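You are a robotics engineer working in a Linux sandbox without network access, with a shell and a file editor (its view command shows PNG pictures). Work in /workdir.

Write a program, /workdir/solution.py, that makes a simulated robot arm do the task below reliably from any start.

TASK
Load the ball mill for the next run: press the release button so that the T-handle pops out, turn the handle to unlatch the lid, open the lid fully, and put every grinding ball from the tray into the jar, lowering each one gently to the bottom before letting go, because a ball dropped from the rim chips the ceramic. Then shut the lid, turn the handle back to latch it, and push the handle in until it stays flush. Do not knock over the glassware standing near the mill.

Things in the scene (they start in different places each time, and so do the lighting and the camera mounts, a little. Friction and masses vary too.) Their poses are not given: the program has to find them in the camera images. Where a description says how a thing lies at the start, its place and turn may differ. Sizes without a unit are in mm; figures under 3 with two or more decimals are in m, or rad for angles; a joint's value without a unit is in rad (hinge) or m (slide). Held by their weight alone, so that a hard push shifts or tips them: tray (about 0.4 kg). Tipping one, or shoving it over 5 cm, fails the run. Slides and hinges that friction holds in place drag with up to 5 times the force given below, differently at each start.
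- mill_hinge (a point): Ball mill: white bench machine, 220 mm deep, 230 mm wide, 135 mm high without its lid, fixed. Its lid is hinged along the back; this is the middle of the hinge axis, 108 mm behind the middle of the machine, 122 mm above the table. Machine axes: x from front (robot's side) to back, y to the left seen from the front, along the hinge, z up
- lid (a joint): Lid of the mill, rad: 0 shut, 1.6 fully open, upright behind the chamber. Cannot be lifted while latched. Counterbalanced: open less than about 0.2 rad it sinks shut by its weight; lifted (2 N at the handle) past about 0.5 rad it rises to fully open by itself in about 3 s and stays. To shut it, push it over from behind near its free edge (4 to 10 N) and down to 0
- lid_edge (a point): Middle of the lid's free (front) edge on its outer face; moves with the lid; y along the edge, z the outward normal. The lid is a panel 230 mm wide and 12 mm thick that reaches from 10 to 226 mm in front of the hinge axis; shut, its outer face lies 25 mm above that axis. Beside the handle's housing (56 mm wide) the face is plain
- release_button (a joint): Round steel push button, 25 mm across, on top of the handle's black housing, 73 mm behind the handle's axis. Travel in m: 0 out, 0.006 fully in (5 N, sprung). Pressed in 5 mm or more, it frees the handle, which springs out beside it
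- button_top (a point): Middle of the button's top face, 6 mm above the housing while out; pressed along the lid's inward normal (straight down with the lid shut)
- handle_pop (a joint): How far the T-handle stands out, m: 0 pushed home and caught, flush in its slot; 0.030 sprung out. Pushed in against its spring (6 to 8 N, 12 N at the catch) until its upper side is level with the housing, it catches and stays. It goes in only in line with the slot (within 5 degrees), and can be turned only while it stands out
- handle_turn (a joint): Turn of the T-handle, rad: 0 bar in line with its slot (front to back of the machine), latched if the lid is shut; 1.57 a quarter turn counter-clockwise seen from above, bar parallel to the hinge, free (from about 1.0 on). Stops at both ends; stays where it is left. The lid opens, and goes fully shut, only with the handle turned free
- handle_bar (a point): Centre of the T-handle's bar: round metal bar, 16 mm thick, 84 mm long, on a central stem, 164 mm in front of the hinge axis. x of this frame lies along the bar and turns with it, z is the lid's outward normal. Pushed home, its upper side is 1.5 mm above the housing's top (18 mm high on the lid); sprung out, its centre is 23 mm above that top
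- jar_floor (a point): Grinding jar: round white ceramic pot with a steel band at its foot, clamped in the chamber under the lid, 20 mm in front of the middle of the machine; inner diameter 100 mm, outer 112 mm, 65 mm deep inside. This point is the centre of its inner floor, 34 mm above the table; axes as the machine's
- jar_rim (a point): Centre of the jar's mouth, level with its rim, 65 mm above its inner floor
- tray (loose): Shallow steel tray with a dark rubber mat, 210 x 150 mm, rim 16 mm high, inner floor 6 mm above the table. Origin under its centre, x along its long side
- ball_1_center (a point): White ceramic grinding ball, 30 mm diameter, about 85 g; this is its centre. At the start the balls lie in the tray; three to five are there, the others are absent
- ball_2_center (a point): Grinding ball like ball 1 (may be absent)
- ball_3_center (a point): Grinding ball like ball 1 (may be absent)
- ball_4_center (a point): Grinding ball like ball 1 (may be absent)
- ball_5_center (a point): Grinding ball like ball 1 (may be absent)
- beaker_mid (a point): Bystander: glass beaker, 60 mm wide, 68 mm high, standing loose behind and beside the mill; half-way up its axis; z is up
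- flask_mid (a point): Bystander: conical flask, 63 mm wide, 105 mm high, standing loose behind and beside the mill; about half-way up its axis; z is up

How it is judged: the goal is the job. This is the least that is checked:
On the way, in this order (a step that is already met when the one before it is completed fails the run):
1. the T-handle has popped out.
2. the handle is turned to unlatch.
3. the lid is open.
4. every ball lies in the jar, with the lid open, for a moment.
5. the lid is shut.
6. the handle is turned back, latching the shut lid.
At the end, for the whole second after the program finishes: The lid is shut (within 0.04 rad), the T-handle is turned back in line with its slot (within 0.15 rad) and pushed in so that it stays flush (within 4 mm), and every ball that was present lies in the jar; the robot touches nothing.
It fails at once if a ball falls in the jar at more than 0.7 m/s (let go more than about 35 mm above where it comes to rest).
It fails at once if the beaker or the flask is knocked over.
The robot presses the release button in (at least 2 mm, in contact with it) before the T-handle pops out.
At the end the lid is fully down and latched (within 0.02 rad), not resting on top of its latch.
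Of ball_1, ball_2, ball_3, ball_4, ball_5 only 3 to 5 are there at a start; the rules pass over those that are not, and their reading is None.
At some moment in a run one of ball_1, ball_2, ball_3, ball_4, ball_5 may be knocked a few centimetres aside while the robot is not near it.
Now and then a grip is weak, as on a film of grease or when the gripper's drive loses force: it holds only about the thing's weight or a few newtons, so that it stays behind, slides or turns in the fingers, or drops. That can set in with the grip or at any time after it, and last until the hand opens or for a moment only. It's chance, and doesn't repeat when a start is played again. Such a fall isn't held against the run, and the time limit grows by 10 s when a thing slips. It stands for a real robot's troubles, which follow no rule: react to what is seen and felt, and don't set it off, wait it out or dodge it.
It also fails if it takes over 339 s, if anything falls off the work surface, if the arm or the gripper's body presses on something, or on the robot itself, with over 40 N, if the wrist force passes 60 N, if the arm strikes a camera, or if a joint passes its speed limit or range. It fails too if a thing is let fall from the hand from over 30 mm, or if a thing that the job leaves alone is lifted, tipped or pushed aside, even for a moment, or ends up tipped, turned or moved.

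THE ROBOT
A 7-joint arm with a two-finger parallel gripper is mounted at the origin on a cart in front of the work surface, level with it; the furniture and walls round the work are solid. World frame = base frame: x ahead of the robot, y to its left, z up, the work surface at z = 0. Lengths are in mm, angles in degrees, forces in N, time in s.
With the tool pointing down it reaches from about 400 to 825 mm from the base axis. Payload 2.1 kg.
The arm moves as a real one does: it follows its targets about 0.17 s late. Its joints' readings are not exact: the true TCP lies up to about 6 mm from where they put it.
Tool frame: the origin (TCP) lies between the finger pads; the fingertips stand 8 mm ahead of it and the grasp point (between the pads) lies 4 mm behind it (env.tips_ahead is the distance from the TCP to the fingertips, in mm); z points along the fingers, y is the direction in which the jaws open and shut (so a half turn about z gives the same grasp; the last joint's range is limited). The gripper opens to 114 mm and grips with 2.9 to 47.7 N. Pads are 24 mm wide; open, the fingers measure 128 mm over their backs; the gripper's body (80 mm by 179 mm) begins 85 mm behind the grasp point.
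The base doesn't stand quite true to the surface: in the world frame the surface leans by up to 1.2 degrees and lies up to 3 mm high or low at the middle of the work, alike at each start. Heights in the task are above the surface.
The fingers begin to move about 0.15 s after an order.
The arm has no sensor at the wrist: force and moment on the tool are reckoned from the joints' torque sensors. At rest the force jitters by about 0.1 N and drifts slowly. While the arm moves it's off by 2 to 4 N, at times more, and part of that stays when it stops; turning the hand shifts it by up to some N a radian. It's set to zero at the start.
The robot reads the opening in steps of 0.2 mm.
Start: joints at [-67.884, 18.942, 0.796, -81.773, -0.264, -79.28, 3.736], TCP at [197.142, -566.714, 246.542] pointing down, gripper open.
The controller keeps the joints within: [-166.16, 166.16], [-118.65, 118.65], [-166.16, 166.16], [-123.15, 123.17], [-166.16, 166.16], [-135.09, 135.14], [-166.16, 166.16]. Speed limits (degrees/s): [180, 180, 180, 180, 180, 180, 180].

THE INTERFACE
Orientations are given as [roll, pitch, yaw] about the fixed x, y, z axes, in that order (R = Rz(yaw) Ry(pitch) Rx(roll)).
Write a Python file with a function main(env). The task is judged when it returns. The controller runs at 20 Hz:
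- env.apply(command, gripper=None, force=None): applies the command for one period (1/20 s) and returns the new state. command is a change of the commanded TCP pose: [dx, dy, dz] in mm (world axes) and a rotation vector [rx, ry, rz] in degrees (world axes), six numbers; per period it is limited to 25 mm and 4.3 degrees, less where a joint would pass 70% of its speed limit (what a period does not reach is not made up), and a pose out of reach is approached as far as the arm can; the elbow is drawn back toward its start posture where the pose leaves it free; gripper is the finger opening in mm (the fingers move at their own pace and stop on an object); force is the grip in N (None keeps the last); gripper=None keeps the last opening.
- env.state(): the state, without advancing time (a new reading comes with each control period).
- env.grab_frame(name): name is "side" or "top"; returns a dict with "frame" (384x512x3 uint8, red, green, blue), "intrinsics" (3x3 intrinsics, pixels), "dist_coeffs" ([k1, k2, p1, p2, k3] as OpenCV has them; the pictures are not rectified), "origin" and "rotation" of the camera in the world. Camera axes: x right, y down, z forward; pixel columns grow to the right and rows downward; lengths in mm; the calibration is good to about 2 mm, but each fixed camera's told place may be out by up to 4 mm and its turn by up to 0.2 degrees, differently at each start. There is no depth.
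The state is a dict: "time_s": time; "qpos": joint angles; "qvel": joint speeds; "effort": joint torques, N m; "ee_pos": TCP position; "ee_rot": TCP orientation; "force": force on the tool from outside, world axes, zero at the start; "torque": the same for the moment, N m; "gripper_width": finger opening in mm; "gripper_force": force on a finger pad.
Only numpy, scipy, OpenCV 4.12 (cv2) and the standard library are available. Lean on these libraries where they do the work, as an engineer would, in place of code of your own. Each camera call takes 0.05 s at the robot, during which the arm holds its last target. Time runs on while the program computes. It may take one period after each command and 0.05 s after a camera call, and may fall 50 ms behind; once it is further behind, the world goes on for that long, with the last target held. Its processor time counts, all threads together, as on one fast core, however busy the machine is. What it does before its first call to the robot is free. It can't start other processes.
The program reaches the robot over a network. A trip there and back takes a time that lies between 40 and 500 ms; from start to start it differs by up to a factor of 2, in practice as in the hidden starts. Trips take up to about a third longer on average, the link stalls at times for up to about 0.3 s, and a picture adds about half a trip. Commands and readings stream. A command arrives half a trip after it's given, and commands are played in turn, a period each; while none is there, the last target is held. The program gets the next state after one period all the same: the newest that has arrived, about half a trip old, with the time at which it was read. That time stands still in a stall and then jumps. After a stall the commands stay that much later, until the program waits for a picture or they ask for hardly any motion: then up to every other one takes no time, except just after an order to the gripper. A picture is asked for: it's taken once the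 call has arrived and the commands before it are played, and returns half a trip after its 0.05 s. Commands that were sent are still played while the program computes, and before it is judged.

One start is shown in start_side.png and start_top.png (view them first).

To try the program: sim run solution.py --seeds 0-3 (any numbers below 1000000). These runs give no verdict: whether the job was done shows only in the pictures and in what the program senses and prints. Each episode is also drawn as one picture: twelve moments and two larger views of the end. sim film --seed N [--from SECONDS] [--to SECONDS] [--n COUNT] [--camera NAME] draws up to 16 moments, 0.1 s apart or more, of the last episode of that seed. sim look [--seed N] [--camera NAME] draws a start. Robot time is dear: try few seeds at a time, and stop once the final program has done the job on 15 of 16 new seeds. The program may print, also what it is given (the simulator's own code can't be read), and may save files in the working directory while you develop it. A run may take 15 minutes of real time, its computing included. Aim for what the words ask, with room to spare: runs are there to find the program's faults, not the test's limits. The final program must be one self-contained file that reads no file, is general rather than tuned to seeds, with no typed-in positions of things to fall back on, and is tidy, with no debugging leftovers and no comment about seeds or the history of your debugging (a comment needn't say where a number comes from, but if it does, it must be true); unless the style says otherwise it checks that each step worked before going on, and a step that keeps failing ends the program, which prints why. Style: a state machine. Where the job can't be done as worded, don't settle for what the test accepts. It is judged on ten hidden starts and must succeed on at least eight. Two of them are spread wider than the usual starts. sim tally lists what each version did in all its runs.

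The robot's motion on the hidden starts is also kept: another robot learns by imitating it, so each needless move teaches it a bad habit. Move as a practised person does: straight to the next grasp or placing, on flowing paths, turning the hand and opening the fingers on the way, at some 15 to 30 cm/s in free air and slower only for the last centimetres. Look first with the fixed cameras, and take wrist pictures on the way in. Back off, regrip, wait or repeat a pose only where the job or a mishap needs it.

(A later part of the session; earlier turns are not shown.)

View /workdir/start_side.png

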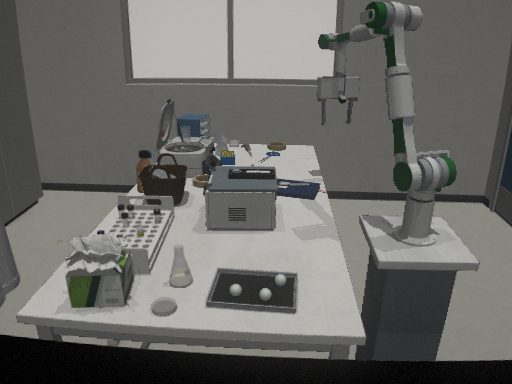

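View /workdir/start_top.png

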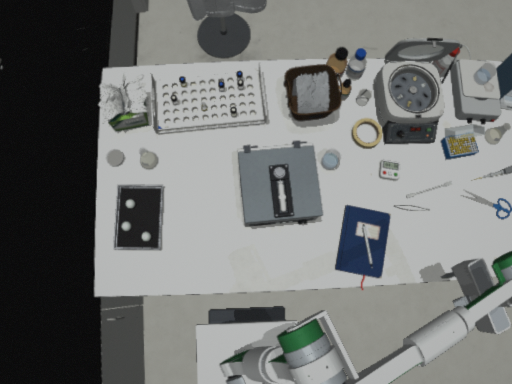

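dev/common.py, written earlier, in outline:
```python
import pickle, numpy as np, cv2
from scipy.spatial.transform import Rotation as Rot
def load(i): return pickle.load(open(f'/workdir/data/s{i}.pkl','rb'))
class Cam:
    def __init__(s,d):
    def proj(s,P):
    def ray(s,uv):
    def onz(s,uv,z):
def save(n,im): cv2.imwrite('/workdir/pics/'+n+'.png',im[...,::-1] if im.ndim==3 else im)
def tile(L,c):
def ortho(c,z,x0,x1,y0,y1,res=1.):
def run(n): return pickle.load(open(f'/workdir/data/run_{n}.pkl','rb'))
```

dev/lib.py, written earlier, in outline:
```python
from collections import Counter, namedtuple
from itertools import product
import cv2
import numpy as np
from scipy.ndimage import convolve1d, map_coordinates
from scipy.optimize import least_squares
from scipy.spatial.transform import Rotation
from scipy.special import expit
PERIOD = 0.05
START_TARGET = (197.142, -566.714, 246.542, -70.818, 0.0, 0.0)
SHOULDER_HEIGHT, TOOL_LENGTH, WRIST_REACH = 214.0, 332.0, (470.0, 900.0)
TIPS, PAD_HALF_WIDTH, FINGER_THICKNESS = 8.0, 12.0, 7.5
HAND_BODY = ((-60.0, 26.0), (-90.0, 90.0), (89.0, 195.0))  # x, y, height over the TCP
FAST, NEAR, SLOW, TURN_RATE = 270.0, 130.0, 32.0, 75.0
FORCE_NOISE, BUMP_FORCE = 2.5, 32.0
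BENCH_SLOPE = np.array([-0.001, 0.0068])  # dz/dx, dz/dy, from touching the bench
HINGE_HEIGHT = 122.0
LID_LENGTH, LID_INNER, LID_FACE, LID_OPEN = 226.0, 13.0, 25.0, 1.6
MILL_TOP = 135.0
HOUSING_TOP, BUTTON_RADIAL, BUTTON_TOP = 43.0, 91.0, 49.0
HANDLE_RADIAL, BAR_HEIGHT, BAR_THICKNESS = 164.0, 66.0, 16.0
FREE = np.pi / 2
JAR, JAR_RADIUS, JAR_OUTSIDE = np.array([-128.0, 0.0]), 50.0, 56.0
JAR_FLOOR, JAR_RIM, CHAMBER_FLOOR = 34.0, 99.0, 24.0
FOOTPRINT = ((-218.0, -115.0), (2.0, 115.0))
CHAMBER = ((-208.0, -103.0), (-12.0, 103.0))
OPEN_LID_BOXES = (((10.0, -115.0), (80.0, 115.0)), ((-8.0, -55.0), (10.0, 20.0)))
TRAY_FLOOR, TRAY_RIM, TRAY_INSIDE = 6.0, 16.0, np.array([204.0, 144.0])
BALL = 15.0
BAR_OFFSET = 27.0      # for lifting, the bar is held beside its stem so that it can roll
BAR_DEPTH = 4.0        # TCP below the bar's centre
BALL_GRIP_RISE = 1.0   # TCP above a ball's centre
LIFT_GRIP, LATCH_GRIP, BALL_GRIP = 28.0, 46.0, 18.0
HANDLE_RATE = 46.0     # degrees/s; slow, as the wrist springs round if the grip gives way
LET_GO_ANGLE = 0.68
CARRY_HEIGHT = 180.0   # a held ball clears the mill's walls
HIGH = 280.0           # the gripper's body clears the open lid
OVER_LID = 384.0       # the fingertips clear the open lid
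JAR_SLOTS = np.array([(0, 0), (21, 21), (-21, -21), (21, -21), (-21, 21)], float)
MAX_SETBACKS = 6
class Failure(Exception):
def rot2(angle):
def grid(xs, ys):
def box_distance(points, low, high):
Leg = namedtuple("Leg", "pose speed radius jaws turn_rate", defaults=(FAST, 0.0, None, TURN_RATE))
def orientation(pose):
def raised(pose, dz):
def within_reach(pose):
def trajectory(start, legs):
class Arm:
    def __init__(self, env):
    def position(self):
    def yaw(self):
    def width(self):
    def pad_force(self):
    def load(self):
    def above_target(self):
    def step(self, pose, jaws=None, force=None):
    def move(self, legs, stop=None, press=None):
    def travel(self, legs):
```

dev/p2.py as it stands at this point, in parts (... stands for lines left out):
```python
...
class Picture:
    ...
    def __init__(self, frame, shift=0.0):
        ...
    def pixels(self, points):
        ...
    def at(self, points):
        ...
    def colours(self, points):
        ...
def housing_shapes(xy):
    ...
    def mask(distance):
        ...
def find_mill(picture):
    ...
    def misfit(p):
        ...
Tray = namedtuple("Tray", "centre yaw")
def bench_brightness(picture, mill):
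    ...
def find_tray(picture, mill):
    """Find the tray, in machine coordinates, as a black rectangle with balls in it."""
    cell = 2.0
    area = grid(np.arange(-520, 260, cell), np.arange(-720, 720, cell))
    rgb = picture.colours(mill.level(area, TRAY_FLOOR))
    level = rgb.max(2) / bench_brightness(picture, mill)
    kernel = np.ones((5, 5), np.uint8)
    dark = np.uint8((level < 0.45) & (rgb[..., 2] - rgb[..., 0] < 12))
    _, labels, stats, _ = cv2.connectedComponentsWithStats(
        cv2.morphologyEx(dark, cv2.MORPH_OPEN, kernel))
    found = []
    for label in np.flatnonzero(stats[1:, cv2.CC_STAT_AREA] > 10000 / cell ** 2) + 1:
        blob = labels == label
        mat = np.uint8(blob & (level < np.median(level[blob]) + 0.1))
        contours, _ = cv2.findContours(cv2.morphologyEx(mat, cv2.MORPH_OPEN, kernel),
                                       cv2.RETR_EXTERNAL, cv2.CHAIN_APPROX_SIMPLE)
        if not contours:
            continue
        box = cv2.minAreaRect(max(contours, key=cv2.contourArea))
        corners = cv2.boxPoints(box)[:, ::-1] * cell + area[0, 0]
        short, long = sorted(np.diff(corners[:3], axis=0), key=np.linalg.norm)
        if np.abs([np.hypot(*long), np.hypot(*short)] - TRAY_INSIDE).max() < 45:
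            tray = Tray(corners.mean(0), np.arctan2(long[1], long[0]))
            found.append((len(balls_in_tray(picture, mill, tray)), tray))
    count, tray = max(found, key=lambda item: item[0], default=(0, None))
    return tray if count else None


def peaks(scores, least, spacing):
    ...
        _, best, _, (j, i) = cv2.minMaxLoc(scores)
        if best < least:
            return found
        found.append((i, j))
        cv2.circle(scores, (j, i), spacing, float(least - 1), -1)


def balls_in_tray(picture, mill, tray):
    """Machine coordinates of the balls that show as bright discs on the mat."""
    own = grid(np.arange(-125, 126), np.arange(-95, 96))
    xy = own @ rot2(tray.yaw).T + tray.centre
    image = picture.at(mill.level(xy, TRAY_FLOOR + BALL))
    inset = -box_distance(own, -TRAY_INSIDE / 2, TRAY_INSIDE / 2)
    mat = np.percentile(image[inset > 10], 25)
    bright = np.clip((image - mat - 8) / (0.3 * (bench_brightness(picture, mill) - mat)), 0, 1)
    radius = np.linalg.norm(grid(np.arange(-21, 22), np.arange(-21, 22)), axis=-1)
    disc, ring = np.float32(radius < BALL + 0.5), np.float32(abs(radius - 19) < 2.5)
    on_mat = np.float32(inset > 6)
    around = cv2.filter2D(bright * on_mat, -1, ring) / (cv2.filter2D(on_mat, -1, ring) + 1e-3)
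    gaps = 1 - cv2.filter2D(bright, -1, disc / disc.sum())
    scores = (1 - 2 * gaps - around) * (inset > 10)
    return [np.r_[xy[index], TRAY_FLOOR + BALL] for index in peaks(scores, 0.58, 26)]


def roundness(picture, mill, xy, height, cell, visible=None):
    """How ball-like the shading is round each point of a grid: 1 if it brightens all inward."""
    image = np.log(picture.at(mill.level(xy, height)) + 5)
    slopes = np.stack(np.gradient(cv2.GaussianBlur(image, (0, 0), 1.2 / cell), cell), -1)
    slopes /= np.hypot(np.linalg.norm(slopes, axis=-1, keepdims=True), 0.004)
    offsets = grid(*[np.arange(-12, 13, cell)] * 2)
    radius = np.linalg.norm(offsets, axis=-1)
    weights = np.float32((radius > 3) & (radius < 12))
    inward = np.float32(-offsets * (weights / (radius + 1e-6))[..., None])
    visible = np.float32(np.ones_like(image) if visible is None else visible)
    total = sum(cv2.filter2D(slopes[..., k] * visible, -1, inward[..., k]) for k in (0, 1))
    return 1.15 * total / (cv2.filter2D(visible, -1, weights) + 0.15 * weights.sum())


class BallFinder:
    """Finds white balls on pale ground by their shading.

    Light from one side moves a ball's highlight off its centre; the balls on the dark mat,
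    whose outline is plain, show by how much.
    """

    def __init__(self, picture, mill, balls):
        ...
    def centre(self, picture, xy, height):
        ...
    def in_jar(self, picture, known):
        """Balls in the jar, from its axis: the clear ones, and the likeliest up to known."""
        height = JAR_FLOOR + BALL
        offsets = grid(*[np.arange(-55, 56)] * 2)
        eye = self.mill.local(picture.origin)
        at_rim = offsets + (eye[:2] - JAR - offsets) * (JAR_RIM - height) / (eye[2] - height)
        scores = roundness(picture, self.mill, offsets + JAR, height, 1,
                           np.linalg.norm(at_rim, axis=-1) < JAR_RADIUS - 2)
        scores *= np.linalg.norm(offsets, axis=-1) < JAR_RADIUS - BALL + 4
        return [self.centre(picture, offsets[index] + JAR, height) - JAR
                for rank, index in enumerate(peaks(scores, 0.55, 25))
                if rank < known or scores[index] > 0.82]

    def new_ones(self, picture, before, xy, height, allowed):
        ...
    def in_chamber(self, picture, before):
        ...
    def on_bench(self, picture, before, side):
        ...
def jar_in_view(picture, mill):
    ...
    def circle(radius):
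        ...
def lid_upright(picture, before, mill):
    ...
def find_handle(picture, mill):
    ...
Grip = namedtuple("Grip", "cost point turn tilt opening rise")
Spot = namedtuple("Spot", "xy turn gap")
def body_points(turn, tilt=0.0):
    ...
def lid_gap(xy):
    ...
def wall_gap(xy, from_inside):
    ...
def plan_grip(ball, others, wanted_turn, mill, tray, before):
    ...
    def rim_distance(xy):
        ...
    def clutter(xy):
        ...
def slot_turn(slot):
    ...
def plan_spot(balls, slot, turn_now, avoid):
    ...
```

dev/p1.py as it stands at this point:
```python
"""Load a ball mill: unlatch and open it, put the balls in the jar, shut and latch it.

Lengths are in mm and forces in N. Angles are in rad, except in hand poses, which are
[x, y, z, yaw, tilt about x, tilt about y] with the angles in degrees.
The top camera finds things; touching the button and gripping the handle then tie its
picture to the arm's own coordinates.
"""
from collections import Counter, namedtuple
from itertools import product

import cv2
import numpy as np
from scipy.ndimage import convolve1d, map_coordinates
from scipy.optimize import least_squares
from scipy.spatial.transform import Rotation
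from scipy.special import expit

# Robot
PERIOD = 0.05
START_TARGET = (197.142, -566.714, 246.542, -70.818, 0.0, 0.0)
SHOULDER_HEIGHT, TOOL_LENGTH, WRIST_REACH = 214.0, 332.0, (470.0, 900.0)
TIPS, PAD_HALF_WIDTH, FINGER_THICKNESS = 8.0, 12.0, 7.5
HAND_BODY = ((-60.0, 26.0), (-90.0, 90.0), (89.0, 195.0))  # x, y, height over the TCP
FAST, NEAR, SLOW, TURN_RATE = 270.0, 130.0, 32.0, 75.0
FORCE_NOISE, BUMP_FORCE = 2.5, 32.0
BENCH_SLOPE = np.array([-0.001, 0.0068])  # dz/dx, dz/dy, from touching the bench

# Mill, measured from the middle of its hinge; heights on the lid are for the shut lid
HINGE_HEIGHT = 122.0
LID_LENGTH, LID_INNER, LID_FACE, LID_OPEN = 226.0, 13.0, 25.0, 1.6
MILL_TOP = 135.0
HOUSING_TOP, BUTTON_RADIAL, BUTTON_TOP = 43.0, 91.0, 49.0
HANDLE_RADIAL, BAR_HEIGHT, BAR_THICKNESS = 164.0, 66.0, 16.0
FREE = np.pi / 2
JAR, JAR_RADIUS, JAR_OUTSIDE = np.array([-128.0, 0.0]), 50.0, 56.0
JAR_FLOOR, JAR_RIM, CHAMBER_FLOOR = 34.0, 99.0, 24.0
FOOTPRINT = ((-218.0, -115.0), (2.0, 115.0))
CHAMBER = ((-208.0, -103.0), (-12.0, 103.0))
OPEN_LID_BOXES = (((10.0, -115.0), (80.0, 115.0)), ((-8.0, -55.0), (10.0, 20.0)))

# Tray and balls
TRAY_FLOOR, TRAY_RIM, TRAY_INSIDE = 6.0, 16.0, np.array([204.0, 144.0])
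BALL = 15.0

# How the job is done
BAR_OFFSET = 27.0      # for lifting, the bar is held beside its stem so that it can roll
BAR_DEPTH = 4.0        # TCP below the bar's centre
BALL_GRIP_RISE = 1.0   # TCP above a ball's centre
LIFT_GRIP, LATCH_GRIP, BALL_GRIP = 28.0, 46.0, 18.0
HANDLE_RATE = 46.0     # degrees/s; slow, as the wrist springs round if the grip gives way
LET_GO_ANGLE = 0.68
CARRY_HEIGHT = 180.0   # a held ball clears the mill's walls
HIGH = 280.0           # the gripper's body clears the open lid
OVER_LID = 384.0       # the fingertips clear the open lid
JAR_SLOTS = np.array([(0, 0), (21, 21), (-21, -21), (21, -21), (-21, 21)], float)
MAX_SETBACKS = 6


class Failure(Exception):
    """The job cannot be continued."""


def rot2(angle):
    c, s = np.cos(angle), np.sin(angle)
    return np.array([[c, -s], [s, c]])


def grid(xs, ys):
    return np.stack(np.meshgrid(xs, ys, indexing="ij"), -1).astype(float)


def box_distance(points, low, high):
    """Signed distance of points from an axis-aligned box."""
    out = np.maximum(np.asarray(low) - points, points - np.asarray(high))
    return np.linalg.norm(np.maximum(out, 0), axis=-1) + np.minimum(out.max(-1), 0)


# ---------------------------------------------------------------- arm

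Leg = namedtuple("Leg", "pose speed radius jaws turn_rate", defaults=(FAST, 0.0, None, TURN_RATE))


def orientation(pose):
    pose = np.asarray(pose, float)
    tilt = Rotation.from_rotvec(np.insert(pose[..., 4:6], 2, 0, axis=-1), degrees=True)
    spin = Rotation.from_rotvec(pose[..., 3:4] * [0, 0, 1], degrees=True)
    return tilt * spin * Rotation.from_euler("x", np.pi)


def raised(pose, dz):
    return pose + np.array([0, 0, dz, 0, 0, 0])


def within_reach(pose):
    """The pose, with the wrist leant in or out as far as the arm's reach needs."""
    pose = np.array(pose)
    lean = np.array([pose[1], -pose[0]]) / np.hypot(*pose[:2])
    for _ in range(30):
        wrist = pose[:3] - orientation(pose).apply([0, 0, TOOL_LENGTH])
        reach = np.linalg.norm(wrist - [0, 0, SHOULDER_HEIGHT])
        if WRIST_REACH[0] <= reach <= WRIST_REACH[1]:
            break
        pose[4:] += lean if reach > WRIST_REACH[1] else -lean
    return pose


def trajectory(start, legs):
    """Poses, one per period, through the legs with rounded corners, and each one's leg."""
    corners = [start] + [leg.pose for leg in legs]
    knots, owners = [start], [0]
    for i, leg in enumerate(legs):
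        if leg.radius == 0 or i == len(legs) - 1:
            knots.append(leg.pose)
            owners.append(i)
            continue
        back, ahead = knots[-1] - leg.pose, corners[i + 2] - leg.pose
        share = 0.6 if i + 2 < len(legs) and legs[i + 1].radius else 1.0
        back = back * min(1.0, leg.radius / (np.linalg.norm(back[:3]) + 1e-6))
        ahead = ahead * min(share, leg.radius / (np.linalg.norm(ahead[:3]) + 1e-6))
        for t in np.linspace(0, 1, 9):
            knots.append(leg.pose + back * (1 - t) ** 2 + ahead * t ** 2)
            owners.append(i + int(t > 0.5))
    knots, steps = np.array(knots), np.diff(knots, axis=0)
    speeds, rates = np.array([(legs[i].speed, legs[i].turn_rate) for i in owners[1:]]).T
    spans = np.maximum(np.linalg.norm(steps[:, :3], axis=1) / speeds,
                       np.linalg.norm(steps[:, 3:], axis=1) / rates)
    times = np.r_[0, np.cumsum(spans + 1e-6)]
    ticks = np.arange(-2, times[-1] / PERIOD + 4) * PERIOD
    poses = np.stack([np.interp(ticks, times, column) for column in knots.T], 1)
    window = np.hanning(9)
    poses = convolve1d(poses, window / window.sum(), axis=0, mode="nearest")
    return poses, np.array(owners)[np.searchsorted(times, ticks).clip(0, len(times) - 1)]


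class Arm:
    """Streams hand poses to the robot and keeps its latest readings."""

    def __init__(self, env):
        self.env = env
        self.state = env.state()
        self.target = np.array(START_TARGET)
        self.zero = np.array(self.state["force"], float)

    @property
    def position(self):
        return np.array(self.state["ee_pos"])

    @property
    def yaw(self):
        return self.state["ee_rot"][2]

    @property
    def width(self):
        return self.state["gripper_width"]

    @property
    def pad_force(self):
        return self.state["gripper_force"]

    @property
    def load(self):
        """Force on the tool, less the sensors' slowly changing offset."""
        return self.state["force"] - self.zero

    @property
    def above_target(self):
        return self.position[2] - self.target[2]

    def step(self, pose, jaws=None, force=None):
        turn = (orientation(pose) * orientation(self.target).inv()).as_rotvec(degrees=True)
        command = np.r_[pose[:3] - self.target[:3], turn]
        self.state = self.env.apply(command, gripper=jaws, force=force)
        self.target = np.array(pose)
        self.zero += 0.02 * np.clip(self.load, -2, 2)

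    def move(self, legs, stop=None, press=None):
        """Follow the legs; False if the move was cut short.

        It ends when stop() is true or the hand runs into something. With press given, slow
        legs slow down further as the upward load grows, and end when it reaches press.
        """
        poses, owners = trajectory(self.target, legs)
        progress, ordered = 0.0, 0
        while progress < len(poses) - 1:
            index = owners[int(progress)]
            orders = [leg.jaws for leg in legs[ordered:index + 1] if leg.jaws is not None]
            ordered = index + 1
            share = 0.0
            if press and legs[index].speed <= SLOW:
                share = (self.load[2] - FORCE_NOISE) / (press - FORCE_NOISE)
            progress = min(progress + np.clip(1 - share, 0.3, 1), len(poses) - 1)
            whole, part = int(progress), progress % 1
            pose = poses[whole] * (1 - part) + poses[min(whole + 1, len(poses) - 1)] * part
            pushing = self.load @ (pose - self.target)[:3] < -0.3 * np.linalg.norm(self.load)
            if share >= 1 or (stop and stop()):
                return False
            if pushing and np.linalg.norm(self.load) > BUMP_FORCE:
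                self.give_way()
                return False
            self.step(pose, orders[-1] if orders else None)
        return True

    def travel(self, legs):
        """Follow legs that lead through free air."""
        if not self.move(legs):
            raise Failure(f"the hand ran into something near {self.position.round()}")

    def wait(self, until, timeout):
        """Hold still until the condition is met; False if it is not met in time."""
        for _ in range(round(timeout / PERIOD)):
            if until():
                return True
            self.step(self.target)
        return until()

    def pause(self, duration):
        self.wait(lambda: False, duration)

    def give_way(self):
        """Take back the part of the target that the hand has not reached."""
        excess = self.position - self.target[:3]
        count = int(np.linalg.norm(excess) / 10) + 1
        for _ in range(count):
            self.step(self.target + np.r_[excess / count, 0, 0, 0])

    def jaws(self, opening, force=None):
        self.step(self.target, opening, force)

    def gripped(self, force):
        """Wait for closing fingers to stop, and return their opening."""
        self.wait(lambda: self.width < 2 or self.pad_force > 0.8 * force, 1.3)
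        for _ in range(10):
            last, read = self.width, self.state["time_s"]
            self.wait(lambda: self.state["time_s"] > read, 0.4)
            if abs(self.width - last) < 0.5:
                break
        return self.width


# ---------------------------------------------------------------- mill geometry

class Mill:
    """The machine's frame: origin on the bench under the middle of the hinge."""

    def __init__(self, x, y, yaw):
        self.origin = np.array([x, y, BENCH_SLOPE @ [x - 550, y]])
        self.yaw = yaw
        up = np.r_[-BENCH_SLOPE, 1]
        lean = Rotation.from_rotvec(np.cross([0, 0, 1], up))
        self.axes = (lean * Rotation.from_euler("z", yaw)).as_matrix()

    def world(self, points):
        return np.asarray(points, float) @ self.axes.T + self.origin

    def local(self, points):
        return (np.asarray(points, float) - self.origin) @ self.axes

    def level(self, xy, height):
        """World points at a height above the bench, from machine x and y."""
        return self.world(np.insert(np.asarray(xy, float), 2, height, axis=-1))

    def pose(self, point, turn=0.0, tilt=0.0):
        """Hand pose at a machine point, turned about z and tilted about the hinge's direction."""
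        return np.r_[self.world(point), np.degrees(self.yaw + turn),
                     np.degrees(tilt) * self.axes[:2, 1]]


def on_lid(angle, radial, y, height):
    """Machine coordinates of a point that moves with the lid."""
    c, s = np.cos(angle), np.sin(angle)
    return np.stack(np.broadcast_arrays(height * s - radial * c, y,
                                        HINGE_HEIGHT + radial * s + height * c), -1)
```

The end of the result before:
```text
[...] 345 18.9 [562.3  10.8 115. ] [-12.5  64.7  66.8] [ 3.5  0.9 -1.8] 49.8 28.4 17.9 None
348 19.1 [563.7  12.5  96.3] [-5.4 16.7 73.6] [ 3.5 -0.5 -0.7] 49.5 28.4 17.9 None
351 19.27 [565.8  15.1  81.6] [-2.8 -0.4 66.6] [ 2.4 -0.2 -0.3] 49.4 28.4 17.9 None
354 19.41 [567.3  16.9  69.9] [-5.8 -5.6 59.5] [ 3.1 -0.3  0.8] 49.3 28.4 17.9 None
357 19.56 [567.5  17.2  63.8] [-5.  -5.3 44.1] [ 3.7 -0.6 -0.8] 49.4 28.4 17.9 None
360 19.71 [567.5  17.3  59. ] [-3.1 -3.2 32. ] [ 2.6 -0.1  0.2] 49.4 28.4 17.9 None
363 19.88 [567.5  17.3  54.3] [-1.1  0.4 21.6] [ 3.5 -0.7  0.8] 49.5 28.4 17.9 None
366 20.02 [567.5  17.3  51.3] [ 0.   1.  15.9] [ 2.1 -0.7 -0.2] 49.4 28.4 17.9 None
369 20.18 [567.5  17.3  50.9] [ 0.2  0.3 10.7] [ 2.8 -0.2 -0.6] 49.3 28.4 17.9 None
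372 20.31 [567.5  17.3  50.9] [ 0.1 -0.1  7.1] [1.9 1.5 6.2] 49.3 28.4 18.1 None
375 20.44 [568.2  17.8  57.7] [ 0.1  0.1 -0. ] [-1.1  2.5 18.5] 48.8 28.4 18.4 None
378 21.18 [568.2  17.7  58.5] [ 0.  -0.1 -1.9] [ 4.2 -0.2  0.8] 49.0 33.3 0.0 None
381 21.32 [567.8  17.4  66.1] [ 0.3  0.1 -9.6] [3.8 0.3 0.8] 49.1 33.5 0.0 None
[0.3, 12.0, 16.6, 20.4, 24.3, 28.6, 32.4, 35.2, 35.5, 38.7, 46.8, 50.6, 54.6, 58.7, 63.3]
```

```bash
cd /workdir/dev; cat > stress.py <<'E'
from common import *
import glob,importlib,sys
from lib import *
import lib
frames=[load(i)['top'] for i in range(12)]+[run(n)[1][0] for n in (19439363178,19431267546,19432348644,19458260798,19271528537,19283568423,19264157845)]
rng=np.random.default_rng(1);bad={};err=[]
for k,f in enumerate(frames):
    p=Picture(f);m=find_mill(p);tr=find_tray(p,m);B=balls_in_tray(p,m,tr);assert 3<=len(B)<=5
    u,v=p.pixels(m.level([tr.centre],6));U,V=np.meshgrid(np.arange(512),np.arange(384));im=f['frame'].astype('f4')
    tests={'dark':im*.5,'bright':im*1.45,'flare':im*.85+40,'blue':im*[.85,1,1.15],'warm':im*[1.15,1,.8]}
    for j in range(4):
        a=rng.uniform(0,6.3);d=(U-u)*np.cos(a)+(V-v)*np.sin(a);r=np.hypot(U-u,V-v)
        tests['shadow%d'%j]=im*(1-.6*cv2.GaussianBlur(np.float32((d>rng.uniform(-20,15))&(r<60)),(0,0),.7))[...,None]
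    for n,t in tests.items():
        q=Picture(dict(f,frame=np.clip(t+rng.normal(0,1,t.shape),0,255).astype('u1')));m2=find_mill(q) if n[0]!='s' else m;t2=m2 and find_tray(q,m2);b=balls_in_tray(q,m2,t2) if t2 else []
        if len(b)!=len(B): bad.setdefault(n[:6],[]).append((k,len(b),len(B)))
        else: err.append(max(min(np.linalg.norm(m2.world(x)-m.world(y)) for x in b) for y in B))
print(bad,np.percentile(err,[50,95,100]))
E
python3 stress.py; python3 - <<'E'
def edit(f,*pairs):
    s=open(f).read()
    for a,b in pairs:
        assert s.count(a)==1,a
        s=s.replace(a,b)
    open(f,'w').write(s)
edit('p2.py',
('''    bright = np.clip((image - mat - 8) / (0.3 * (bench_brightness(picture, mill) - mat)), 0, 1)
''','''    # Each ball is judged against its own highlight, so that one in shadow counts as well.
    highlight = cv2.dilate(image * (inset > 10), np.ones((33, 33), np.uint8))
    bright = np.clip((image - mat - 4) / (0.33 * np.maximum(highlight - mat, 25)), 0, 1)
'''),
('''    dark = np.uint8((level < 0.45) & (rgb[..., 2] - rgb[..., 0] < 12))
    _, labels, stats, _ = cv2.connectedComponentsWithStats(
        cv2.morphologyEx(dark, cv2.MORPH_OPEN, kernel))
    found = []
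    for label in np.flatnonzero(stats[1:, cv2.CC_STAT_AREA] > 10000 / cell ** 2) + 1:
        blob = labels == label
        mat = np.uint8(blob & (level < np.median(level[blob]) + 0.1))
        contours, _ = cv2.findContours(cv2.morphologyEx(mat, cv2.MORPH_OPEN, kernel),
                                       cv2.RETR_EXTERNAL, cv2.CHAIN_APPROX_SIMPLE)
        if not contours:
            continue
        box = cv2.minAreaRect(max(contours, key=cv2.contourArea))
        corners = cv2.boxPoints(box)[:, ::-1] * cell + area[0, 0]
        short, long = sorted(np.diff(corners[:3], axis=0), key=np.linalg.norm)
        if np.abs([np.hypot(*long), np.hypot(*short)] - TRAY_INSIDE).max() < 45:
            tray = Tray(corners.mean(0), np.arctan2(long[1], long[0]))
            found.append((len(balls_in_tray(picture, mill, tray)), tray))
    count, tray = max(found, key=lambda item: item[0], default=(0, None))
    return tray if count else None
''','''    candidates = []
    for threshold in np.arange(0.15, 0.62, 0.04):
        dark = cv2.morphologyEx(np.uint8(level < threshold), cv2.MORPH_OPEN, kernel)
        for contour in cv2.findContours(dark, cv2.RETR_LIST, cv2.CHAIN_APPROX_SIMPLE)[0]:
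            corners = cv2.boxPoints(cv2.minAreaRect(contour))[:, ::-1] * cell + area[0, 0]
            short, long = sorted(np.diff(corners[:3], axis=0), key=np.linalg.norm)
            misfit = np.abs([np.hypot(*long), np.hypot(*short)] - MAT_SIZE).sum()
            if misfit < 50:
                hollow = 1 - cv2.contourArea(contour) * cell ** 2 / MAT_SIZE.prod()
                tray = Tray(corners.mean(0), np.arctan2(long[1], long[0]))
                candidates.append((misfit + 40 * max(hollow, 0), tray))
    places = []
    for _, tray in sorted(candidates, key=lambda item: item[0]):
        if all(np.linalg.norm(tray.centre - other.centre) > 80 for other in places):
            places.append(tray)
    counts = [len(balls_in_tray(picture, mill, tray)) for tray in places]
    return places[np.argmax(counts)] if any(counts) else None
'''),
('''    rgb = picture.colours(mill.level(area, TRAY_FLOOR))
    level = rgb.max(2) /''','''    level = picture.at(mill.level(area, TRAY_FLOOR)) /'''),
('scores[index] > 0.82','scores[index] > 0.73'))
edit('p1.py',('TRAY_FLOOR, TRAY_RIM, TRAY_INSIDE = 6.0, 16.0, np.array([204.0, 144.0])','TRAY_FLOOR, TRAY_RIM = 6.0, 16.0\nTRAY_INSIDE, MAT_SIZE = np.array([204.0, 144.0]), np.array([196.0, 136.0])'))
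E
cat p1.py p2.py > lib.py; python3 stress.py; python3 -c "
from common import *
from lib import *
import time,lib
for i in range(12):
  p=Picture(load(i)['top']);m=find_mill(p);t=time.time();tr=find_tray(p,m);print(tr.centre.round(),round(np.degrees(tr.yaw)),len(balls_in_tray(p,m,tr)),round(time.time()-t,2))
for n in (18085435272,18084097071,19439363178,19431267546,19432348644,19458260798,19276903608,19271528537,19283568423,19264157845):
  L,P=run(n);p0=Picture(P[0]);m=find_mill(p0);tr=find_tray(p0,m)
  print([len(balls_in_tray(Picture(p),m,tr)) for p in P if np.hypot(*(m.local(p['s']['ee_pos'])[:2]-JAR))<70 or p['n']==0])
"
```

```text
{'blue': [(0, 0, 4), (3, 0, 5), (4, 0, 4), (6, 0, 5), (9, 0, 3), (10, 0, 4), (13, 0, 4), (17, 0, 5)], 'shadow': [(0, 0, 4), (0, 0, 4), (0, 0, 4), (0, 0, 4), (1, 1, 4), (1, 1, 4), (1, 1, 4), (1, 0, 4), (2, 0, 5), (2, 0, 5), (2, 0, 5), (2, 0, 5), (3, 0, 5), (3, 0, 5), (3, 0, 5), (3, 0, 5), (4, 0, 4), (4, 0, 4), (4, 0, 4), (4, 0, 4), (5, 0, 3), (5, 0, 3), (5, 1, 3), (5, 0, 3), (6, 0, 5), (6, 0, 5), (6, 0, 5), (6, 0, 5), (7, 0, 4), (7, 0, 4), (7, 0, 4), (7, 0, 4), (8, 1, 3), (8, 1, 3), (8, 1, 3), (8, 1, 3), (9, 0, 3), (9, 0, 3), (9, 0, 3), (9, 0, 3), (10, 0, 4), (10, 0, 4), (10, 0, 4), (10, 0, 4), (11, 0, 5), (11, 0, 5), (11, 4, 5), (11, 0, 5), (12, 1, 4), (12, 0, 4), (12, 1, 4), (12, 1, 4), (13, 0, 4), (13, 0, 4), (13, 0, 4), (13, 0, 4), (14, 0, 3), (14, 0, 3), (14, 0, 3), (14, 0, 3), (15, 0, 5), (15, 3, 5), (15, 0, 5), (15, 0, 5), (16, 0, 4), (16, 0, 4), (16, 0, 4), (16, 0, 4), (17, 0, 5), (17, 0, 5), (17, 0, 5), (17, 0, 5), (18, 0, 4), (18, 0, 4), (18, 0, 4), (18, 0, 4)], 'flare': [(6, 0, 5), (13, 0, 4), (17, 0, 5)]} [0.7 1.1 1.5]
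{'shadow': [(0, 3, 4), (0, 3, 4), (0, 2, 4), (1, 3, 4), (1, 3, 4), (1, 3, 4), (2, 4, 5), (2, 4, 5), (3, 2, 5), (3, 4, 5), (3, 4, 5), (6, 4, 5), (6, 2, 5), (6, 2, 5), (6, 3, 5), (8, 1, 3), (8, 2, 3), (9, 1, 3), (9, 2, 3), (9, 2, 3), (10, 3, 4), (10, 1, 4), (10, 0, 4), (10, 1, 4), (11, 4, 5), (11, 4, 5), (12, 2, 4), (12, 3, 4), (13, 3, 4), (13, 3, 4), (13, 2, 4), (13, 2, 4), (14, 2, 3), (14, 2, 3), (14, 2, 3), (15, 4, 5), (15, 4, 5), (17, 1, 5), (17, 2, 5), (17, 1, 5), (17, 3, 5), (18, 3, 4), (18, 3, 4)]} [0.8 1.8 3. ]
[-144. -333.] 11 4 0.11
[-332. -284.] 144 4 0.11
[ -79. -257.] 7 5 0.12
[-115. -352.] 2 5 0.08
[-121. -328.] 23 4 0.1
[-236.  231.] 7 3 0.08
[-242.  305.] 179 5 0.08
[-105. -347.] 2 4 0.08
[-235.  357.] 176 3 0.1
[-104.  375.] 5 3 0.1
[-119. -294.] 23 4 0.08
[-271.  352.] 167 5 0.09
[5, 4, 3, 2, 1, 1]
[5, 4, 3, 2, 1, 0]
[4, 4, 3, 2, 1, 0]
[4, 4, 3, 2, 1, 0]
[3, 3, 2, 1, 0]
[5, 5, 4, 3, 3, 3, 2, 1, 0]
[5, 4, 3, 2, 1, 0]
[4, 4, 4, 3, 2, 1, 0]
[5, 4, 3, 2, 1, 0]
[4, 3, 2, 1, 0]
```

```bash
cd /workdir/dev; python3 - <<'E'
s=open('p2.py').read()
a=s.index("    mat = np.percentile(image[inset > 10], 25)");b=s.index("    radius = np.linalg.norm(grid(np.arange(-21, 22)")
s=s[:a]+'''    # Brightness is taken as a ratio to the mat nearby, so that a ball in shadow counts as well.
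    on_mat = np.float32(inset > 6)
    mat = cv2.dilate(cv2.erode(cv2.blur(image, (5, 5)), np.ones((41, 41), np.uint8)) * (inset > 0),
                     np.ones((41, 41), np.uint8))
    bright = np.clip((np.log((image + 3) / (mat + 3)) - 0.2) / 0.5, 0, 1)
'''+s[b:].replace("    on_mat = np.float32(inset > 6)\n","",1)
open('p2.py','w').write(s)
E
cat p1.py p2.py > lib.py; python3 stress.py; cat > chk.py <<'E'
from common import *
import lib
from lib import *
pk=lib.peaks;last=[]
def pp(s,l,sp):
    last[:]=[round(float(s[i]),2) for i in pk(s,.2,sp)];return pk(s,l,sp)
lib.peaks=pp
for i in range(12):
  p=Picture(load(i)['top']);m=find_mill(p);tr=find_tray(p,m);b=balls_in_tray(p,m,tr);print(last,np.round(b)[:,:2].tolist())
for n in (18085435272,18084097071,19439363178,19431267546,19432348644,19458260798,19276903608,19271528537,19283568423,19264157845):
  L,P=run(n);p0=Picture(P[0]);m=find_mill(p0);tr=find_tray(p0,m)
  print([(len(balls_in_tray(Picture(p),m,tr)),last[:][-2:]) for p in P if np.hypot(*(m.local(p['s']['ee_pos'])[:2]-JAR))<70])
E
python3 chk.py
```

```text
{'flare': [(6, 1, 5), (13, 0, 4), (17, 0, 5)], 'shadow': [(6, 4, 5), (10, 3, 4), (12, 3, 4), (13, 3, 4), (13, 3, 4), (13, 3, 4), (17, 4, 5), (17, 4, 5), (17, 4, 5)], 'bright': [(12, 3, 4)], 'warm': [(12, 3, 4)]} [0.8 2.3 3.8]
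[0.89, 0.88, 0.87, 0.74] [[-141.0, -358.0], [-191.0, -307.0], [-205.0, -383.0], [-66.0, -351.0]]
[0.9, 0.9, 0.86, 0.76] [[-345.0, -235.0], [-278.0, -283.0], [-412.0, -274.0], [-290.0, -353.0]]
[0.86, 0.82, 0.81, 0.77, 0.67] [[-141.0, -300.0], [-68.0, -290.0], [-117.0, -222.0], [-53.0, -225.0], [-2.0, -278.0]]
[0.92, 0.89, 0.87, 0.85, 0.76] [[-182.0, -386.0], [-113.0, -386.0], [-144.0, -324.0], [-78.0, -320.0], [-37.0, -387.0]]
[0.91, 0.88, 0.85, 0.85] [[-107.0, -286.0], [-108.0, -358.0], [-41.0, -334.0], [-163.0, -389.0]]
[0.91, 0.87, 0.85, 0.26, 0.2] [[-226.0, 195.0], [-163.0, 201.0], [-213.0, 271.0]]
[0.92, 0.9, 0.9, 0.87, 0.78] [[-283.0, 335.0], [-207.0, 340.0], [-317.0, 279.0], [-242.0, 267.0], [-165.0, 270.0]]
[0.89, 0.84, 0.82, 0.81, 0.34] [[-169.0, -381.0], [-103.0, -381.0], [-38.0, -376.0], [-70.0, -314.0]]
[0.86, 0.85, 0.83, 0.28, 0.21] [[-273.0, 392.0], [-307.0, 332.0], [-243.0, 323.0]]
[0.84, 0.81, 0.8, 0.28] [[-168.0, 333.0], [-79.0, 409.0], [-139.0, 413.0]]
[0.93, 0.92, 0.92, 0.89] [[-164.0, -356.0], [-108.0, -328.0], [-159.0, -278.0], [-39.0, -298.0]]
[0.82, 0.82, 0.8, 0.8, 0.75, 0.26, 0.23] [[-304.0, 394.0], [-346.0, 341.0], [-279.0, 316.0], [-237.0, 377.0], [-206.0, 302.0]]
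[(4, [0.72, 0.67]), (3, [0.75, 0.67]), (2, [0.75, 0.67]), (1, [0.67]), (1, [0.7, 0.26])]
[(4, [0.77, 0.23]), (3, [0.77, 0.22]), (2, [0.77, 0.22]), (1, [0.87, 0.24]), (0, [0.24])]
[(4, [0.71, 0.26]), (3, [0.72, 0.24]), (2, [0.72, 0.25]), (1, [0.24, 0.22]), (0, [0.25])]
[(2, [0.74, 0.26]), (3, [0.74, 0.72]), (2, [0.74, 0.71]), (1, [0.72]), (0, [])]
[(3, [0.7, 0.29]), (2, [0.7, 0.29]), (1, [0.85, 0.3]), (0, [0.29])]
[(5, [0.69, 0.65]), (4, [0.7, 0.65]), (3, [0.75, 0.66]), (2, [0.64, 0.48]), (2, [0.47, 0.21]), (1, [0.65, 0.49]), (0, [0.47, 0.25]), (0, [0.26])]
[(4, [0.75, 0.67]), (3, [0.67, 0.67]), (2, [0.82, 0.68]), (1, [0.67, 0.24]), (0, [0.25])]
[(2, [0.86, 0.75]), (2, [0.85, 0.76]), (1, [0.84]), (0, []), (0, [0.33, 0.25]), (0, [0.35, 0.33])]
[(4, [0.88, 0.88]), (3, [0.88, 0.88]), (2, [0.89, 0.88]), (1, [0.87]), (0, [])]
[(3, [0.64, 0.26]), (2, [0.64, 0.26]), (1, [0.64, 0.26]), (0, [0.26, 0.2])]
```

```bash
cd /workdir/dev; python3 - <<'E'
s=open('p2.py').read()
s=s.replace("on_mat = np.float32(inset > 6)","on_mat = np.float32(inset > 9)").replace("- 0.2) / 0.5, 0, 1)","- 0.25) / 0.55, 0, 1)").replace("abs(radius - 19) < 2.5","abs(radius - 19.5) < 2")
s=s.replace('''    scores = (1 - 2 * gaps - around) * (inset > 10)
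    return [np.r_[xy[index], TRAY_FLOOR + BALL] for index in peaks(scores, 0.58, 26)]
''','''    shaded = cv2.dilate(roundness(picture, mill, xy, TRAY_FLOOR + BALL, 1),
                        np.ones((11, 11), np.uint8)) > 0.72
    scores = (1 - 2 * gaps - around) * ((inset > 10) & shaded)
    return [np.r_[xy[index], TRAY_FLOOR + BALL] for index in peaks(scores, 0.4, 26)]
''')
a=s.index("def roundness");b=s.index("class BallFinder");r=s[a:b];s=s[:a]+s[b:]
s=s.replace("def balls_in_tray",r+"def balls_in_tray")
open('p2.py','w').write(s)
E
cat p1.py p2.py > lib.py; python3 stress.py; python3 chk.py
```

```text
{'flare': [(6, 0, 5), (13, 0, 4), (17, 0, 5)], 'shadow': [(6, 4, 5), (10, 3, 4), (13, 3, 4), (13, 3, 4), (13, 3, 4), (17, 4, 5), (17, 4, 5), (17, 4, 5)], 'bright': [(8, 1, 3), (18, 2, 4)]} [0.8 2.1 4.6]
[0.98, 0.98, 0.97, 0.91] [[-205.0, -383.0], [-191.0, -307.0], [-141.0, -358.0], [-65.0, -351.0]]
[0.98, 0.98, 0.98, 0.94] [[-345.0, -235.0], [-412.0, -274.0], [-278.0, -283.0], [-289.0, -354.0]]
[0.97, 0.96, 0.95, 0.93, 0.88] [[-141.0, -299.0], [-68.0, -290.0], [-117.0, -222.0], [-53.0, -225.0], [1.0, -279.0]]
[0.98, 0.98, 0.97, 0.97, 0.93] [[-182.0, -386.0], [-144.0, -324.0], [-113.0, -386.0], [-78.0, -320.0], [-37.0, -387.0]]
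[0.98, 0.98, 0.97, 0.96] [[-107.0, -286.0], [-108.0, -358.0], [-163.0, -389.0], [-41.0, -334.0]]
[0.99, 0.97, 0.97] [[-226.0, 195.0], [-163.0, 201.0], [-213.0, 271.0]]
[0.89, 0.85, 0.85, 0.8, 0.79] [[-283.0, 335.0], [-207.0, 340.0], [-317.0, 279.0], [-242.0, 267.0], [-165.0, 270.0]]
[0.99, 0.97, 0.96, 0.95] [[-169.0, -381.0], [-103.0, -381.0], [-38.0, -376.0], [-70.0, -314.0]]
[0.98, 0.97, 0.97] [[-273.0, 392.0], [-307.0, 332.0], [-243.0, 323.0]]
[0.96, 0.95, 0.91] [[-168.0, 333.0], [-79.0, 409.0], [-139.0, 413.0]]
[0.96, 0.94, 0.9, 0.89] [[-39.0, -298.0], [-108.0, -328.0], [-164.0, -356.0], [-159.0, -278.0]]
[0.97, 0.96, 0.95, 0.95, 0.95] [[-205.0, 302.0], [-304.0, 394.0], [-346.0, 340.0], [-279.0, 316.0], [-237.0, 377.0]]
[(4, [0.9, 0.88]), (3, [0.92, 0.88]), (2, [0.92, 0.88]), (1, [0.88]), (1, [0.58])]
[(4, [0.8, 0.78]), (3, [0.8, 0.77]), (2, [0.92, 0.78]), (1, [0.82]), (0, [])]
[(4, [0.91, 0.89]), (3, [0.92, 0.9]), (2, [0.95, 0.89]), (1, [0.9]), (0, [])]
[(2, [0.65, 0.6]), (3, [0.62, 0.58]), (2, [0.61, 0.57]), (1, [0.58]), (0, [])]
[(3, [0.97, 0.87]), (2, [0.97, 0.87]), (1, [0.98]), (0, [])]
[(5, [0.88, 0.87]), (4, [0.89, 0.87]), (3, [0.92, 0.88]), (2, [0.85, 0.31]), (2, [0.86, 0.31]), (1, [0.87, 0.32]), (0, [0.3]), (0, [])]
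[(4, [0.91, 0.89]), (3, [0.88, 0.86]), (2, [0.96, 0.88]), (1, [0.88]), (0, [])]
[(2, [0.98, 0.92]), (2, [0.98, 0.93]), (1, [0.97]), (0, []), (0, []), (0, [])]
[(4, [0.81, 0.81]), (3, [0.82, 0.8]), (2, [0.84, 0.82]), (1, [0.8]), (0, [])]
[(3, [0.89, 0.8]), (2, [0.89, 0.8]), (1, [0.81]), (0, [])]
```

```bash
cd /workdir/dev; cat > v.py <<'E'
from common import *
from lib import *
ims=[]
for n,ks in ((19271528537,(0,3,-1,-3)),(19431267546,(0,1)),(19458260798,(7,)),(18085435272,(10,))):
  L,P=run(n);p0=Picture(P[0]);m=find_mill(p0);tr=find_tray(p0,m)
  for k in ks:
    p=Picture(P[k]);b=balls_in_tray(p,m,tr)
    own=grid(np.arange(-125,126,.66),np.arange(-95,96,.66));im=p.colours(m.level(own@rot2(tr.yaw).T+tr.centre,21)).astype('u1').copy()
    f=lambda q:(int((q[1]+95)/.66),int((q[0]+125)/.66))
    cv2.rectangle(im,f(-TRAY_INSIDE/2),f(TRAY_INSIDE/2),(255,0,0))
    for x in b: cv2.circle(im,f((x[:2]-tr.centre)@rot2(tr.yaw)),23,(0,255,0))
    ims.append(im)
save('t',tile(ims,4))
E
python3 v.py
```

View /workdir/pics/t.png

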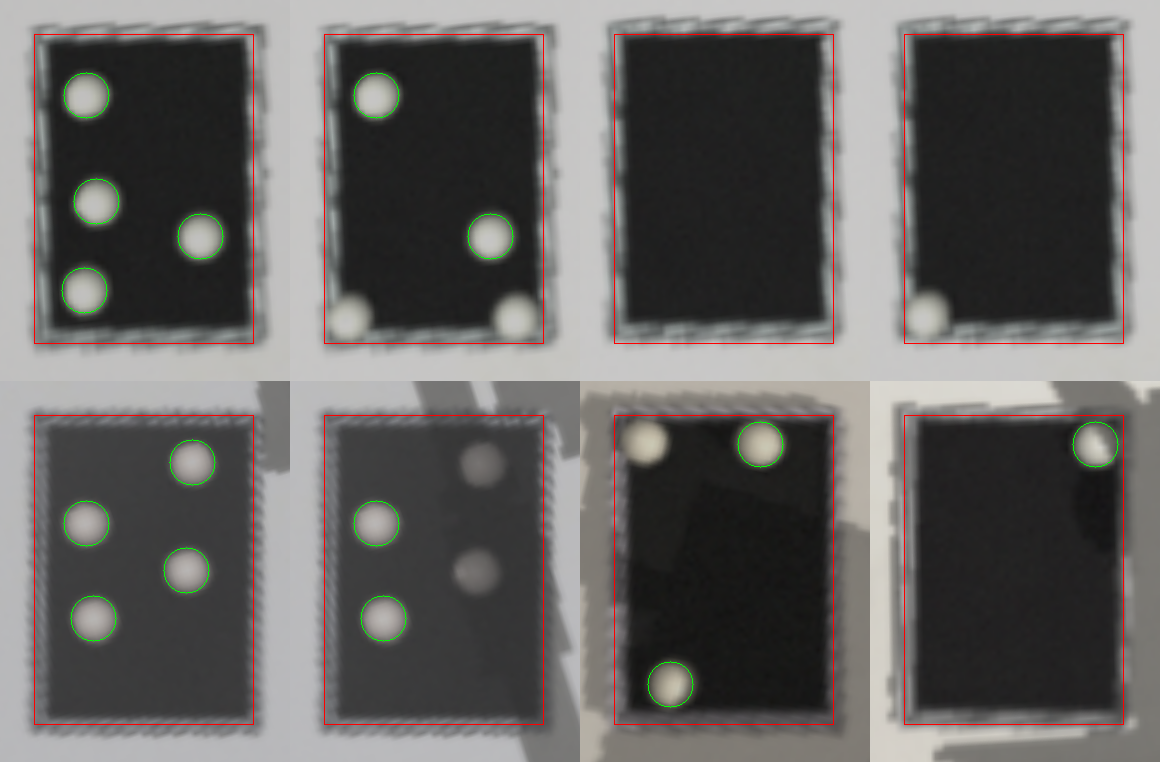

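```bash
cd /workdir/dev; python3 - <<'E'
s=open('p2.py').read()
a=s.index("    # Brightness is taken as");b=s.index("    radius = np.linalg.norm(grid(np.arange(-21, 22)")
s=s[:a]+'''    on_mat = np.float32(inset > 9)
    # Brightness is scaled between the mat and the highlight nearby, so shadow does not hide a ball.
    window = np.ones((41, 41), np.uint8)
    mat = cv2.dilate(cv2.erode(cv2.blur(image, (5, 5)), window) * (inset > 18), window)
    contrast = np.log((image + 3) / (mat + 3))
    highlight = cv2.dilate(contrast * on_mat, np.ones((29, 29), np.uint8))
    bright = np.clip((contrast - 0.1) / np.maximum(0.4 * highlight, 0.2), 0, 1)
'''+s[b:]
s=s.replace("((inset > 10) & shaded)","((inset > 6) & shaded)").replace("> 0.72\n","> 0.68\n")
open('p2.py','w').write(s)
E
cat p1.py p2.py > lib.py; python3 stress.py; python3 chk.py; python3 v.py
```

View /workdir/pics/t.png

```text
{'warm': [(1, 5, 4), (14, 4, 3)], 'dark': [(8, 4, 5), (12, 5, 4)], 'bright': [(8, 3, 5)], 'flare': [(8, 3, 5)], 'shadow': [(8, 3, 5), (8, 3, 5), (8, 3, 5), (8, 3, 5), (13, 3, 4), (13, 3, 4), (14, 4, 3), (17, 4, 5)]} [0.8 2.3 2.8]
[0.92, 0.91, 0.91, 0.8] [[-141.0, -358.0], [-191.0, -307.0], [-205.0, -383.0], [-65.0, -351.0]]
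[0.94, 0.94, 0.89, 0.84] [[-345.0, -235.0], [-278.0, -283.0], [-412.0, -274.0], [-289.0, -354.0]]
[0.92, 0.89, 0.88, 0.85, 0.79] [[-141.0, -299.0], [-68.0, -290.0], [-117.0, -222.0], [-53.0, -225.0], [-0.0, -279.0]]
[0.95, 0.92, 0.9, 0.88, 0.85] [[-182.0, -386.0], [-113.0, -386.0], [-144.0, -324.0], [-78.0, -320.0], [-37.0, -387.0]]
[0.95, 0.93, 0.89, 0.87] [[-107.0, -286.0], [-108.0, -358.0], [-163.0, -389.0], [-41.0, -334.0]]
[0.95, 0.9, 0.9] [[-226.0, 195.0], [-163.0, 201.0], [-213.0, 271.0]]
[0.96, 0.96, 0.95, 0.95, 0.92] [[-207.0, 340.0], [-283.0, 335.0], [-317.0, 279.0], [-242.0, 267.0], [-166.0, 270.0]]
[0.93, 0.9, 0.88, 0.87] [[-169.0, -381.0], [-103.0, -381.0], [-38.0, -376.0], [-70.0, -314.0]]
[0.6, 0.57, 0.52, 0.44, 0.43, 0.36] [[218.0, -408.0], [208.0, -365.0], [139.0, -412.0], [182.0, -417.0], [257.0, -366.0]]
[0.89, 0.87, 0.82] [[-168.0, 333.0], [-79.0, 409.0], [-139.0, 413.0]]
[0.96, 0.96, 0.95, 0.9] [[-165.0, -355.0], [-159.0, -278.0], [-108.0, -328.0], [-39.0, -298.0]]
[0.89, 0.88, 0.87, 0.87, 0.86] [[-304.0, 394.0], [-346.0, 340.0], [-279.0, 316.0], [-237.0, 377.0], [-205.0, 302.0]]
[(4, [0.84, 0.79]), (3, [0.84, 0.79]), (2, [0.84, 0.79]), (1, [0.79]), (1, [0.96])]
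[(4, [0.92, 0.91]), (3, [0.92, 0.91]), (2, [0.92, 0.91]), (1, [0.94]), (0, [])]
[(6, [0.59, 0.44]), (5, [0.61, 0.41]), (4, [0.6, 0.41]), (2, [0.79, 0.59]), (1, [0.58])]
[(4, [0.87, 0.85]), (3, [0.92, 0.9]), (2, [0.92, 0.9]), (1, [0.92]), (0, [])]
[(3, [0.89, 0.77]), (2, [0.89, 0.78]), (1, [0.9]), (0, [])]
[(5, [0.78, 0.74]), (4, [0.79, 0.78]), (3, [0.83, 0.74]), (3, [0.88, 0.78]), (3, [0.88, 0.79]), (2, [0.8, 0.74]), (1, [0.93]), (0, [])]
[(4, [0.84, 0.8]), (3, [0.79, 0.76]), (2, [0.87, 0.79]), (1, [0.79]), (0, [])]
[(4, [0.84, 0.84]), (4, [0.84, 0.84]), (3, [0.88, 0.83]), (2, [0.88, 0.84]), (1, [0.81]), (0, [])]
[(4, [0.93, 0.92]), (3, [0.95, 0.92]), (2, [0.95, 0.92]), (1, [0.96]), (0, [])]
[(3, [0.79, 0.71]), (2, [0.78, 0.7]), (1, [0.71]), (0, [])]
```

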